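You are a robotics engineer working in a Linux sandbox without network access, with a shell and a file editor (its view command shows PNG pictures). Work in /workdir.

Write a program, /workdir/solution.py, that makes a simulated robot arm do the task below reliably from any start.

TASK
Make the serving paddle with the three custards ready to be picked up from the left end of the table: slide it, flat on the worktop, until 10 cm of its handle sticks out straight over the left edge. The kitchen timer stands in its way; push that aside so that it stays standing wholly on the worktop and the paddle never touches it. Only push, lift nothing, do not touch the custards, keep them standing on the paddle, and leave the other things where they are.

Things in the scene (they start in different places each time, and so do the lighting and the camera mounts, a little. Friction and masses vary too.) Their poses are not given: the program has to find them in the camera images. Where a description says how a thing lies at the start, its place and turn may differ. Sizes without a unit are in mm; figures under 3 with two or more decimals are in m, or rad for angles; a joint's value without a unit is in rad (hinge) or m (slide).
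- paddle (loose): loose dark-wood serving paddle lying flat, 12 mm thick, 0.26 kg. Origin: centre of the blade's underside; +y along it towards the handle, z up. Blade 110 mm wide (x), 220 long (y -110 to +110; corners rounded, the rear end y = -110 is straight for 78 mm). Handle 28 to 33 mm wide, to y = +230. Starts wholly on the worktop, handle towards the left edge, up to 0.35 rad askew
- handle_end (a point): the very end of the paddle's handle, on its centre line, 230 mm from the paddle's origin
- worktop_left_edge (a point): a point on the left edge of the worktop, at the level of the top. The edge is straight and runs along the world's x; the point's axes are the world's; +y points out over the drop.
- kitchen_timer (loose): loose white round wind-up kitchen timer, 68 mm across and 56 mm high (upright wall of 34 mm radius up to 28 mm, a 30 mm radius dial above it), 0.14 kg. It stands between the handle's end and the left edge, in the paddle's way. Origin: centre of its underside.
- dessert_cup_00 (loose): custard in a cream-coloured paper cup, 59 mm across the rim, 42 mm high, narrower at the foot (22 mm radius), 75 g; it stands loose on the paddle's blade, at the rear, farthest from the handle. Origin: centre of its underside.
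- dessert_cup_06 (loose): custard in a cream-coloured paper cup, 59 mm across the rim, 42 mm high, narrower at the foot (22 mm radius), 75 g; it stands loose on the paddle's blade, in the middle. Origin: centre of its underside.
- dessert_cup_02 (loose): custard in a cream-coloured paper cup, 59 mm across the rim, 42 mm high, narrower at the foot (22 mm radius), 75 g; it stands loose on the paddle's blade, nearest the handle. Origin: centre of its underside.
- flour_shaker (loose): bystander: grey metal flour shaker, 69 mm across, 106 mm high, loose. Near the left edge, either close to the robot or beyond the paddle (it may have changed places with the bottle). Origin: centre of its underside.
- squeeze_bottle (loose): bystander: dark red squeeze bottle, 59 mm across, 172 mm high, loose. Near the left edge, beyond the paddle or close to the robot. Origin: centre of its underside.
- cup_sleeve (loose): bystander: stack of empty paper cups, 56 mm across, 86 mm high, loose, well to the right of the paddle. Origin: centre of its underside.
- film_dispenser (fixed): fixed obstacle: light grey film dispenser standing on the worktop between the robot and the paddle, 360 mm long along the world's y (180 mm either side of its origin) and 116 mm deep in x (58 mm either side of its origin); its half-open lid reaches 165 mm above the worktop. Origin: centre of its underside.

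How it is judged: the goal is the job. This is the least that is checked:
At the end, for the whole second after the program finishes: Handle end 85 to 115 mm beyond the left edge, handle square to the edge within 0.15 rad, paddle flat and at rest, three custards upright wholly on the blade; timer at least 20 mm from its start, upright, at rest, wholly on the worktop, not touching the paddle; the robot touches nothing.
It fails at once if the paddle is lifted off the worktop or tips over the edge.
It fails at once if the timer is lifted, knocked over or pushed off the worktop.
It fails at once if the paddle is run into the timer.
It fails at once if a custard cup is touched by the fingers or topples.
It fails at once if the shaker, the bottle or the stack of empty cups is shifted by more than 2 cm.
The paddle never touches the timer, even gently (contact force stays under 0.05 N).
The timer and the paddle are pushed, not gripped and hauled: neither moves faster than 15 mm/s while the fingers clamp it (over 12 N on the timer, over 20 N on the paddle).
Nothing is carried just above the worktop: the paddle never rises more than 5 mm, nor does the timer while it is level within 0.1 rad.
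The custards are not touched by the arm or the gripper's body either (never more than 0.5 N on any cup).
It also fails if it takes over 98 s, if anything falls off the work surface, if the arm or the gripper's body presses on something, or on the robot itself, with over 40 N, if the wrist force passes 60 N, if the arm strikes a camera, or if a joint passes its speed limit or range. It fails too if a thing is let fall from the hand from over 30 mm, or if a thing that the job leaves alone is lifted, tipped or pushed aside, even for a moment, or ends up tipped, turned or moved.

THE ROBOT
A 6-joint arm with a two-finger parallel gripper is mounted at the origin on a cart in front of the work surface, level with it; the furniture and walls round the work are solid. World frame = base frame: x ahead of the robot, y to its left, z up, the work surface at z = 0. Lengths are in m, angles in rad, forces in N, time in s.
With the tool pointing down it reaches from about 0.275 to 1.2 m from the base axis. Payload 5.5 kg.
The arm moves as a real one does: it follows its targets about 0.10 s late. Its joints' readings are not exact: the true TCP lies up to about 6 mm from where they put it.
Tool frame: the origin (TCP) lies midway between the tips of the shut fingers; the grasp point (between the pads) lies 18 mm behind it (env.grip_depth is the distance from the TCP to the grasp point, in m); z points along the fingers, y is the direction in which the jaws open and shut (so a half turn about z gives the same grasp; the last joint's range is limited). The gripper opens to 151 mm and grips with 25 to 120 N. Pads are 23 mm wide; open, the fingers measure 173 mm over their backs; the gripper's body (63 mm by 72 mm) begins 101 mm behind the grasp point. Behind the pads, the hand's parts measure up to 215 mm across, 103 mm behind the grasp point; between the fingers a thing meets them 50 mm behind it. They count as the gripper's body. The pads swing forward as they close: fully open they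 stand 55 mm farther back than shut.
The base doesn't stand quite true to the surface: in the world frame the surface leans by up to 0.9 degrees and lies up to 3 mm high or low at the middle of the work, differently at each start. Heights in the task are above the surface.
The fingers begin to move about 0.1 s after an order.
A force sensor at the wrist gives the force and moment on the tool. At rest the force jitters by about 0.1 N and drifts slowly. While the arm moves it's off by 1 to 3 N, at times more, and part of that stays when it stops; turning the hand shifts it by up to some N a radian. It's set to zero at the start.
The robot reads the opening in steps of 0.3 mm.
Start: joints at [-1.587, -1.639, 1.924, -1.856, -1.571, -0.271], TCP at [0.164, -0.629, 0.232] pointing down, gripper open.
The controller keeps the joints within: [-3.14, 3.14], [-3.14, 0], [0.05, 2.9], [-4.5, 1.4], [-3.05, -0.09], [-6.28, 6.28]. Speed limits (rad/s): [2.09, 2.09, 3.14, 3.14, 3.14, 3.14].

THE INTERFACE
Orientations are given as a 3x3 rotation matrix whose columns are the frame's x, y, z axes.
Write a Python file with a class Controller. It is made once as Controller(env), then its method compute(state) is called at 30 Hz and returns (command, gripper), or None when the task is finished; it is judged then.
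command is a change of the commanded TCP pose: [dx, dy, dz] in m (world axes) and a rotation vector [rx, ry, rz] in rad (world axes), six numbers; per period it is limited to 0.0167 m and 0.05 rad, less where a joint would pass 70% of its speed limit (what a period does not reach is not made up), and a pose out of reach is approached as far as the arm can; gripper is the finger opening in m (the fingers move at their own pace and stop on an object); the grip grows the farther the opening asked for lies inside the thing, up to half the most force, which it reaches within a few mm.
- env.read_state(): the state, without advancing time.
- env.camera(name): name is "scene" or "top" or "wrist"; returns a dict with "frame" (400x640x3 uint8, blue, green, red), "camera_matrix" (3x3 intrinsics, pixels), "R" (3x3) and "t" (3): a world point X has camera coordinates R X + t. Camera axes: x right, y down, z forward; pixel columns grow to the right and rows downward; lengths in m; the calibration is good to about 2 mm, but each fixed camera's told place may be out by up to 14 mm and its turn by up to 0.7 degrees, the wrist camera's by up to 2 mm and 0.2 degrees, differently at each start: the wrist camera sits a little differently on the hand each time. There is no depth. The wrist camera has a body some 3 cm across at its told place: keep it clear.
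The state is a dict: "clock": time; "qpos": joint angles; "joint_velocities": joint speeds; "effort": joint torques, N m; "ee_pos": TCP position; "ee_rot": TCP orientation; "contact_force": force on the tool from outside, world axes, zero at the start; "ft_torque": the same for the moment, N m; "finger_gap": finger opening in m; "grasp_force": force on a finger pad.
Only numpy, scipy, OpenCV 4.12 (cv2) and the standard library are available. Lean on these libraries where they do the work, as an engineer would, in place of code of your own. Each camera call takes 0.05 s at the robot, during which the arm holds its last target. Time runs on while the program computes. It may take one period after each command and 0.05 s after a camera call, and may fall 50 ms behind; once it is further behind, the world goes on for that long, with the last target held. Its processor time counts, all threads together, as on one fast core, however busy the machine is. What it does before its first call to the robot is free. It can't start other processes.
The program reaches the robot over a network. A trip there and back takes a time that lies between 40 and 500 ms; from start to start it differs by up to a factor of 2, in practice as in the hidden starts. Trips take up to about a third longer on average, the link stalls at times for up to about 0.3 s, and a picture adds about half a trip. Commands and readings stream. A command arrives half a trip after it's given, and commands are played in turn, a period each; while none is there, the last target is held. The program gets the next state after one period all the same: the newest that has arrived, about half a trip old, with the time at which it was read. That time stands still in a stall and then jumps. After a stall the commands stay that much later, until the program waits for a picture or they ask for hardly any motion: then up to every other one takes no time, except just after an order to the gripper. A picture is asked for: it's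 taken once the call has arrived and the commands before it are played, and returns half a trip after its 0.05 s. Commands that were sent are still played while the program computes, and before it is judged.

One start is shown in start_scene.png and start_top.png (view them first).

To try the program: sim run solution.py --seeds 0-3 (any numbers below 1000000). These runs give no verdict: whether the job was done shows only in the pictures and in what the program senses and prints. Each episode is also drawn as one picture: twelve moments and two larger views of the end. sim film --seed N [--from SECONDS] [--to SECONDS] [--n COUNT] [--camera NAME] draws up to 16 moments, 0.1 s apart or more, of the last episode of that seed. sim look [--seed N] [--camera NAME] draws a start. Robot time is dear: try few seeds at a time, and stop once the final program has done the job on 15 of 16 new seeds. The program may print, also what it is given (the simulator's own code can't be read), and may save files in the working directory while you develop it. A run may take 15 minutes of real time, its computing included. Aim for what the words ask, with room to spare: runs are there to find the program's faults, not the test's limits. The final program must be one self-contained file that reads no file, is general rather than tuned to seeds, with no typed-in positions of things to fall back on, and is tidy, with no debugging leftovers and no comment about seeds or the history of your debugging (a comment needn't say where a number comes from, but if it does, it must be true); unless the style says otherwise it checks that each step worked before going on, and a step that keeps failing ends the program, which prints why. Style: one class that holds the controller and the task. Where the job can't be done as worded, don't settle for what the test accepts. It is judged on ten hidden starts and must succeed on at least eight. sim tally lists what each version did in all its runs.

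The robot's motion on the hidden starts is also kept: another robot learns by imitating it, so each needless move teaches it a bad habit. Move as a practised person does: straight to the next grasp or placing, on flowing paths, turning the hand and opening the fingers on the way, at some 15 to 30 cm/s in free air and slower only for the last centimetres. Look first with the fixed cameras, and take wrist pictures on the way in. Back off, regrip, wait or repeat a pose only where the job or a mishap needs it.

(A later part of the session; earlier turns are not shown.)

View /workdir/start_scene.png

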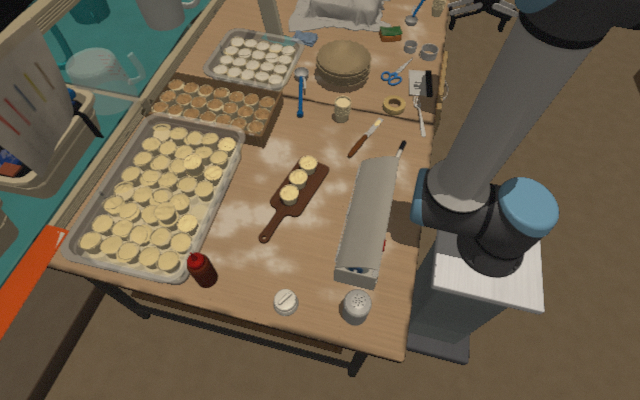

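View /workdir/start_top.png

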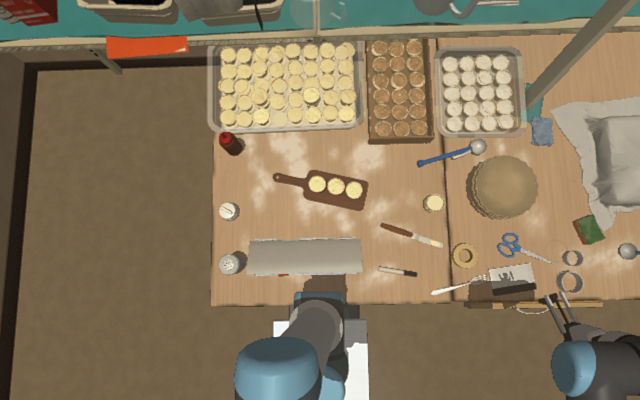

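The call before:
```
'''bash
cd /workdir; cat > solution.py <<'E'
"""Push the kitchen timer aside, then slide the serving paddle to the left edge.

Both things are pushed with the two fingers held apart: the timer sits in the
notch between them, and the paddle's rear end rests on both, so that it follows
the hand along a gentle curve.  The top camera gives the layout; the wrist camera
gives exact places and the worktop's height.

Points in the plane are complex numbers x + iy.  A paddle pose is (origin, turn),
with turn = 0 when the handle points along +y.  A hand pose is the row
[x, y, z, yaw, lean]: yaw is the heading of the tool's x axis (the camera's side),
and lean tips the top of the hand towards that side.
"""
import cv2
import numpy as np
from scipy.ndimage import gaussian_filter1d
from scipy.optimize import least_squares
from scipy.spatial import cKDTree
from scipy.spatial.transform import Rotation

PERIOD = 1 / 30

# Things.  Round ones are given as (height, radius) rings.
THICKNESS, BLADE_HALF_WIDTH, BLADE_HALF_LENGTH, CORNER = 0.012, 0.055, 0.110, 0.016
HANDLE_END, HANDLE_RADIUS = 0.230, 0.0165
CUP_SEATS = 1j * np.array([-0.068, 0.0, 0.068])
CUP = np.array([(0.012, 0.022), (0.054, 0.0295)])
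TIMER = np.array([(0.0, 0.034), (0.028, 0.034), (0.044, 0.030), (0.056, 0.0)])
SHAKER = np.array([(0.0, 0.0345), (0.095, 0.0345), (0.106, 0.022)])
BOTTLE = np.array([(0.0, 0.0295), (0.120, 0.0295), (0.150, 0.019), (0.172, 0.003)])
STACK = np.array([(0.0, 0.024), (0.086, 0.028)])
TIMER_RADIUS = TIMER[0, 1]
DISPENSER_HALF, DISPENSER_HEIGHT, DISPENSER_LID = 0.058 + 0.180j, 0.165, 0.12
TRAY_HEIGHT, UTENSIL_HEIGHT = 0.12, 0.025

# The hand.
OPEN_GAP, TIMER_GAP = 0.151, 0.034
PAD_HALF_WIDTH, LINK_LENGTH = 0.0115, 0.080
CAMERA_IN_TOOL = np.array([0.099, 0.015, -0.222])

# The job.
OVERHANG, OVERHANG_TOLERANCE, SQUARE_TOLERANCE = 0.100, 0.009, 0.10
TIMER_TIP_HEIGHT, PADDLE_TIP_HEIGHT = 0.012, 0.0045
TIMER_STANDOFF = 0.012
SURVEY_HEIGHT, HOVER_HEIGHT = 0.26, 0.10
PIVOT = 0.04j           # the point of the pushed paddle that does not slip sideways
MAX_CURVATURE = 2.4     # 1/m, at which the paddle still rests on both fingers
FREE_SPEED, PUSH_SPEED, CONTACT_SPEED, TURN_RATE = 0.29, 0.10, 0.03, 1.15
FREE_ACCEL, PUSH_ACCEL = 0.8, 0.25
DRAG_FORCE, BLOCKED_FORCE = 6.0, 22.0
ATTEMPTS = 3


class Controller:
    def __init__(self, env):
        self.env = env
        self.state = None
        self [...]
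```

View /workdir/m0.png

```text
0 t 0.09 0.03 0.01 edge 0.394 tray 0.812 disp 0.360 0.056 st [0.06  0.    0.009] room 20 | push 45 hand 26 tim 77 | pass 65 pad -21 k 2.2 [1.0, 0.91, 0.93, 0.99, 1.0, 1.0, 0.94]
1 t 0.06 0.02 0.00 edge 0.392 tray 0.810 disp 0.361 0.057 st [0.06  0.    0.009] room 19 | push 150 hand 39 tim 19 | pass 36 pad 46 k 1.0 [0.98, 0.98, 1.0, 0.92, 0.99, 1.0, 0.96]
2 t 0.05 0.02 0.00 edge 0.391 tray 0.811 disp 0.362 0.059 st [0.06  0.    0.009] room 23 | push 90 hand 34 tim 41 | pass 38 pad 26 k 1.5 [1.0, 0.97, 1.0, 0.99, 0.99, 0.96, 0.97]
3 FAIL there is no room for the fingers behind the paddle [0.97, 0.98, 1.0, 0.89, 0.99, 1.0, 0.99, 1.0, 0.92]
4 t 0.07 0.02 0.00 edge 0.396 tray 0.812 disp 0.363 0.055 st [0.06  0.    0.009] room 21 | push 45 hand 79 tim 25 | pass 90 pad -8 k 2.2 [1.0, 1.0, 1.0, 0.76, 1.0, 0.95, 1.0, 0.95, 0.99]
5 t 0.06 0.03 0.00 edge 0.398 tray 0.812 disp 0.360 0.057 st [0.06  0.    0.009] room 21 | push 165 hand 26 tim 31 | pass 30 pad 70 k 0.7 [1.0, 1.0, 1.0, 0.88, 1.0, 0.76, 1.0, 0.76, 0.98]
6 t 0.05 0.03 0.01 edge 0.394 tray 0.809 disp 0.363 0.056 st [0.06  0.    0.009] room 19 | push 105 hand 42 tim 30 | pass 36 pad 39 k 0.3 [1.0, 1.0, 1.0, 0.93, 0.99, 0.99, 0.95]
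7 t 0.05 0.02 0.00 edge 0.392 tray 0.811 disp 0.362 0.057 st [0.06  0.    0.009] room 17 | push 60 hand 57 tim 19 | pass 46 pad 35 k 0.9 [1.0, 1.0, 1.0, 0.86, 1.0, 1.0, 0.98]
8 t 0.05 0.02 0.00 edge 0.389 tray 0.811 disp 0.359 0.057 st [0.06  0.    0.009] room 19 | push 45 hand 12 tim 28 | pass 81 pad 47 k 0.8 [1.0, 1.0, 1.0, 0.84, 0.96, 0.77, 0.98]
9 t 0.07 0.03 0.01 edge 0.398 tray 0.810 disp 0.364 0.060 st [0.06  0.    0.009] room 18 | push 120 hand 86 tim 43 | pass 44 pad -33 k 1.4 [1.0, 1.0, 1.0, 0.74, 0.91, 0.68, 0.91, 0.67, 0.97]
10 t 0.09 0.03 0.01 edge 0.395 tray 0.812 disp 0.360 0.057 st [0.06  0.18  0.009] room 13 | push 60 hand 66 tim 50 | pass 37 pad 30 k 0.6 [1.0, 0.99, 1.0, 0.87, 0.96, 0.88, 0.96, 0.88, 0.95]
11 t 0.08 0.03 0.01 edge 0.395 tray 0.809 disp 0.363 0.057 st [0.06  0.    0.009] room 23 | push 45 hand 19 tim 35 | pass 50 pad 9 k 2.1 [1.0, 0.93, 0.98, 0.81, 1.0, 0.99, 1.0, 0.99, 0.95]
12 t 0.06 0.02 0.00 edge 0.395 tray 0.810 disp 0.361 0.057 st [0.06  0.    0.009] room 21 | push 195 hand 4 tim 8 | pass 18 pad 31 k 2.3 [1.0, 1.0, 1.0, 0.82, 1.0, 0.68, 1.0, 0.68, 0.93]
13 t 0.06 0.03 0.01 edge 0.392 tray 0.813 disp 0.364 0.057 st [0.06  0.    0.009] room 22 | push 45 hand 49 tim 54 | pass 41 pad -3 k 2.3 [1.0, 1.0, 1.0, 0.83, 1.0, 0.99, 0.9]
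14 t 0.06 0.03 0.00 edge 0.397 tray 0.811 disp 0.362 0.059 st [0.06  0.    0.009] room 18 | push 45 hand 23 tim 39 | pass 82 pad 17 k 1.9 [0.99, 0.98, 1.0, 0.88, 0.99, 0.99, 0.94]
15 t 0.06 0.03 0.00 edge 0.394 tray 0.810 disp 0.361 0.053 st [0.06  0.    0.009] room 22 | push 45 hand 23 tim 39 | pass 127 pad 5 k 2.1 [1.0, 1.0, 1.0, 0.63, 0.88, 0.98, 0.93]
16 t 0.06 0.03 0.01 edge 0.395 tray 0.812 disp 0.360 0.057 st [0.06  0.    0.009] room 19 | push 90 hand 26 tim 29 | pass 30 pad 41 k 0.4 [1.0, 1.0, 1.0, 0.97, 0.95, 0.86, 0.97]
17 t 0.07 0.03 0.01 edge 0.393 tray 0.809 disp 0.363 0.058 st [0.06  0.    0.009] room 20 | push 105 hand 35 tim 27 | pass 38 pad 17 k 2.1 [1.0, 1.0, 1.0, 0.66, 0.89, 0.96, 0.89, 0.96, 0.96]
18 t 0.06 0.02 0.00 edge 0.393 tray 0.812 disp 0.360 0.058 st [0.06  0.    0.009] room 18 | push 45 hand 28 tim 44 | pass 84 pad 25 k 1.0 [1.0, 1.0, 1.0, 0.91, 0.99, 0.9, 0.99, 0.9, 0.95]
19 t 0.05 0.02 0.00 edge 0.388 tray 0.811 disp 0.359 0.059 st [0.06  0.    0.009] room 20 | push 90 hand 18 tim 17 | pass 28 pad 51 k 1.4 [1.0, 1.0, 1.0, 0.69, 1.0, 0.98, 0.96]
20 t 0.07 0.04 0.01 edge 0.393 tray 0.812 disp 0.363 0.055 st [0.06  0.    0.005] room 11 | push 45 hand 36 tim 52 | pass 43 pad 34 k 0.0 [0.99, 0.97, 0.99, 0.99, 0.97, 0.99, 0.83]
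21 t 0.07 0.03 0.01 edge 0.404 tray 0.821 disp 0.366 0.054 st [0.06  0.    0.009] room 19 | push 45 hand 81 tim 80 | pass 36 pad -4 k 2.2 [1.0, 0.99, 1.0, 0.78, 0.98, 0.98, 0.9]
22 t 0.07 0.03 0.01 edge 0.393 tray 0.812 disp 0.360 0.058 st [0.06  0.    0.009] room 20 | push 45 hand 33 tim 41 | pass 32 pad 84 k 0.4 [1.0, 1.0, 1.0, 0.92, 1.0, 0.81, 1.0, 0.81, 0.98]
23 t 0.05 0.02 0.00 edge 0.393 tray 0.810 disp 0.361 0.055 st [0.06  0.    0.009] room 20 | push 150 hand 25 tim 50 | pass 40 pad 23 k 0.9 [1.0, 0.97, 1.0, 0.95, 1.0, 1.0, 0.96]
24 t 0.07 0.03 0.01 edge 0.397 tray 0.813 disp 0.364 0.062 st [0.06  0.    0.009] room 20 | push 45 hand 14 tim 30 | pass 31 pad 21 k 1.3 [1.0, 1.0, 1.0, 0.7, 0.99, 1.0, 0.99, 1.0, 0.92]
25 t 0.10 0.04 0.01 edge 0.391 tray 0.809 disp 0.357 0.056 st [0.084 0.24  0.009] room 14 | push 60 hand 79 tim 55 | pass 35 pad 24 k 1.4 [0.99, 0.99, 1.0, 0.7, 1.0, 0.76, 1.0, 0.76, 0.94]
26 t 0.06 0.03 0.01 edge 0.393 tray 0.811 disp 0.362 0.055 st [0.06  0.    0.009] room 18 | push 45 hand 77 tim 21 | pass 70 pad 88 k 0.4 [1.0, 1.0, 1.0, 0.8, 0.99, 1.0, 0.98]
27 t 0.08 0.04 0.01 edge 0.394 tray 0.811 disp 0.362 0.056 st [0.06  0.06  0.009] room 16 | push 135 hand 20 tim 53 | pass 37 pad 26 k 0.3 [1.0, 1.0, 1.0, 0.92, 0.96, 0.99, 0.96, 0.99, 0.95]
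28 t 0.06 0.02 0.00 edge 0.397 tray 0.808 disp 0.362 0.056 st [0.06  0.42  0.005] room 6 | push 45 hand 35 tim 34 | pass 72 pad 22 k 1.4 [1.0, 1.0, 1.0, 0.63, 1.0, 0.74, 1.0, 0.74, 0.97]
29 t 0.06 0.02 0.00 edge 0.393 tray 0.811 disp 0.368 0.058 st [0.06  0.    0.009] room 21 | push 45 hand 16 tim 32 | pass 31 pad 39 k 1.0 [1.0, 1.0, 1.0, 0.86, 1.0, 0.93, 1.0, 0.93, 0.96]
30 t 0.06 0.03 0.00 edge 0.397 tray 0.816 disp 0.361 0.059 st [0.06  0.    0.009] room 18 | push 105 hand 25 tim 46 | pass 35 pad 28 k 0.6 [0.92, 0.99, 1.0, 0.81, 0.98, 0.99, 0.98, 0.99, 0.95]
31 t 0.08 0.04 0.01 edge 0.395 tray 0.809 disp 0.369 0.057 st [0.06  0.    0.009] room 17 | push 45 hand 22 tim 26 | pass 30 pad 19 k 1.9 [1.0, 1.0, 1.0, 0.72, 1.0, 0.99, 1.0, 0.99, 0.96]
32 t 0.06 0.03 0.01 edge 0.396 tray 0.813 disp 0.364 0.055 st [0.06  0.    0.009] room 19 | push 45 hand 22 tim 50 | pass 33 pad 49 k 0.4 [1.0, 1.0, 1.0, 0.95, 1.0, 0.85, 0.98]
33 t 0.05 0.03 0.00 edge 0.393 tray 0.812 disp 0.363 0.055 st [0.06  0.    0.009] room 19 | push 90 hand 27 tim 60 | pass 34 pad 23 k 0.9 [1.0, 1.0, 1.0, 0.99, 0.99, 1.0, 0.97]
34 t 0.05 0.02 0.00 edge 0.394 tray 0.811 disp 0.362 0.056 st [0.06  0.    0.009] room 21 | push 45 hand 24 tim 24 | pass 31 pad 60 k 0.6 [1.0, 1.0, 1.0, 0.68, 1.0, 0.72, 1.0, 0.72, 0.93]
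35 t 0.07 0.03 0.01 edge 0.394 tray 0.812 disp 0.360 0.056 st [0.06  0.    0.009] room 16 | push 120 hand 9 tim 23 | pass 16 pad 34 k 2.3 [1.0, 1.0, 1.0, 0.65, 0.95, 0.99, 0.99]
36 t 0.08 0.04 0.01 edge 0.394 tray 0.810 disp 0.358 0.056 st [0.06  0.    0.009] room 19 | push 45 hand 13 tim 29 | pass 33 pad 24 k 2.2 [1.0, 1.0, 1.0, 0.77, 1.0, 0.92, 1.0, 0.92, 0.97]
37 t 0.06 0.03 0.01 edge 0.395 tray 0.812 disp 0.360 0.057 st [0.06  0.    0.009] room 20 | push 120 hand 34 tim 40 | pass 32 pad 59 k 0.4 [1.0, 1.0, 1.0, 0.9, 0.98, 1.0, 0.99]
38 t 0.07 0.04 0.01 edge 0.393 tray 0.811 disp 0.365 0.058 st [0.06  0.    0.009] room 19 | push 45 hand 86 tim 53 | pass 30 pad 51 k 0.2 [1.0, 1.0, 1.0, 0.75, 0.88, 0.78, 0.88, 0.78, 0.98]
39 t 0.07 0.03 0.01 edge 0.393 tray 0.810 disp 0.361 0.058 st [0.06  0.    0.009] room 20 | push 165 hand 28 tim 44 | pass 31 pad 48 k 0.5 [1.0, 1.0, 1.0, 0.82, 1.0, 0.96, 1.0, 0.96, 0.99]
40 t 0.08 0.03 0.01 edge 0.393 tray 0.809 disp 0.363 0.058 st [0.06  0.    0.009] room 20 | push 45 hand 68 tim 34 | pass 73 pad 1 k 2.2 [0.99, 0.97, 0.99, 0.77, 1.0, 0.83, 1.0, 0.83, 0.96]
41 t 0.06 0.03 0.00 edge 0.391 tray 0.810 disp 0.358 0.059 st [0.06  0.    0.009] room 20 | push 75 hand 29 tim 32 | pass 28 pad 56 k 1.1 [0.97, 0.87, 0.82, 0.97, 0.96, 0.85, 0.96, 0.85, 0.88]
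42 t 0.08 0.03 0.01 edge 0.385 tray 0.807 disp 0.361 0.059 st [0.06  0.    0.009] room 12 | push 150 hand 19 tim 36 | pass 34 pad 44 k 2.3 [1.0, 0.99, 1.0, 0.73, 0.99, 0.99, 0.99, 0.99, 0.94]
43 t 0.09 0.04 0.01 edge 0.390 tray 0.809 disp 0.360 0.058 st [0.06  0.    0.009] room 13 | push 120 hand 16 tim 60 | pass 35 pad 33 k 1.0 [1.0, 1.0, 1.0, 0.86, 0.97, 0.86, 0.97, 0.86, 0.98]
44 t 0.07 0.03 0.00 edge 0.392 tray 0.808 disp 0.359 0.060 st [0.06  0.    0.009] room 21 | push 195 hand 19 tim 35 | pass 30 pad 63 k 1.9 [1.0, 1.0, 1.0, 0.88, 1.0, 1.0, 1.0, 1.0, 0.95]
45 t 0.07 0.03 0.01 edge 0.392 tray 0.811 disp 0.365 0.057 st [0.06  0.18  0.009] room 14 | push 120 hand 14 tim 23 | pass 30 pad 53 k 2.2 [1.0, 1.0, 1.0, 0.98, 0.99, 1.0, 0.95]
46 FAIL there is no room for the fingers behind the paddle [1.0, 0.99, 1.0, 0.72, 0.96, 0.97, 0.96, 0.97, 0.97]
47 t 0.06 0.03 0.00 edge 0.389 tray 0.810 disp 0.364 0.060 st [0.06  0.    0.009] room 19 | push 60 hand 45 tim 59 | pass 32 pad 42 k 1.0 [1.0, 1.0, 1.0, 0.94, 0.96, 0.83, 0.96, 0.83, 0.95]
```

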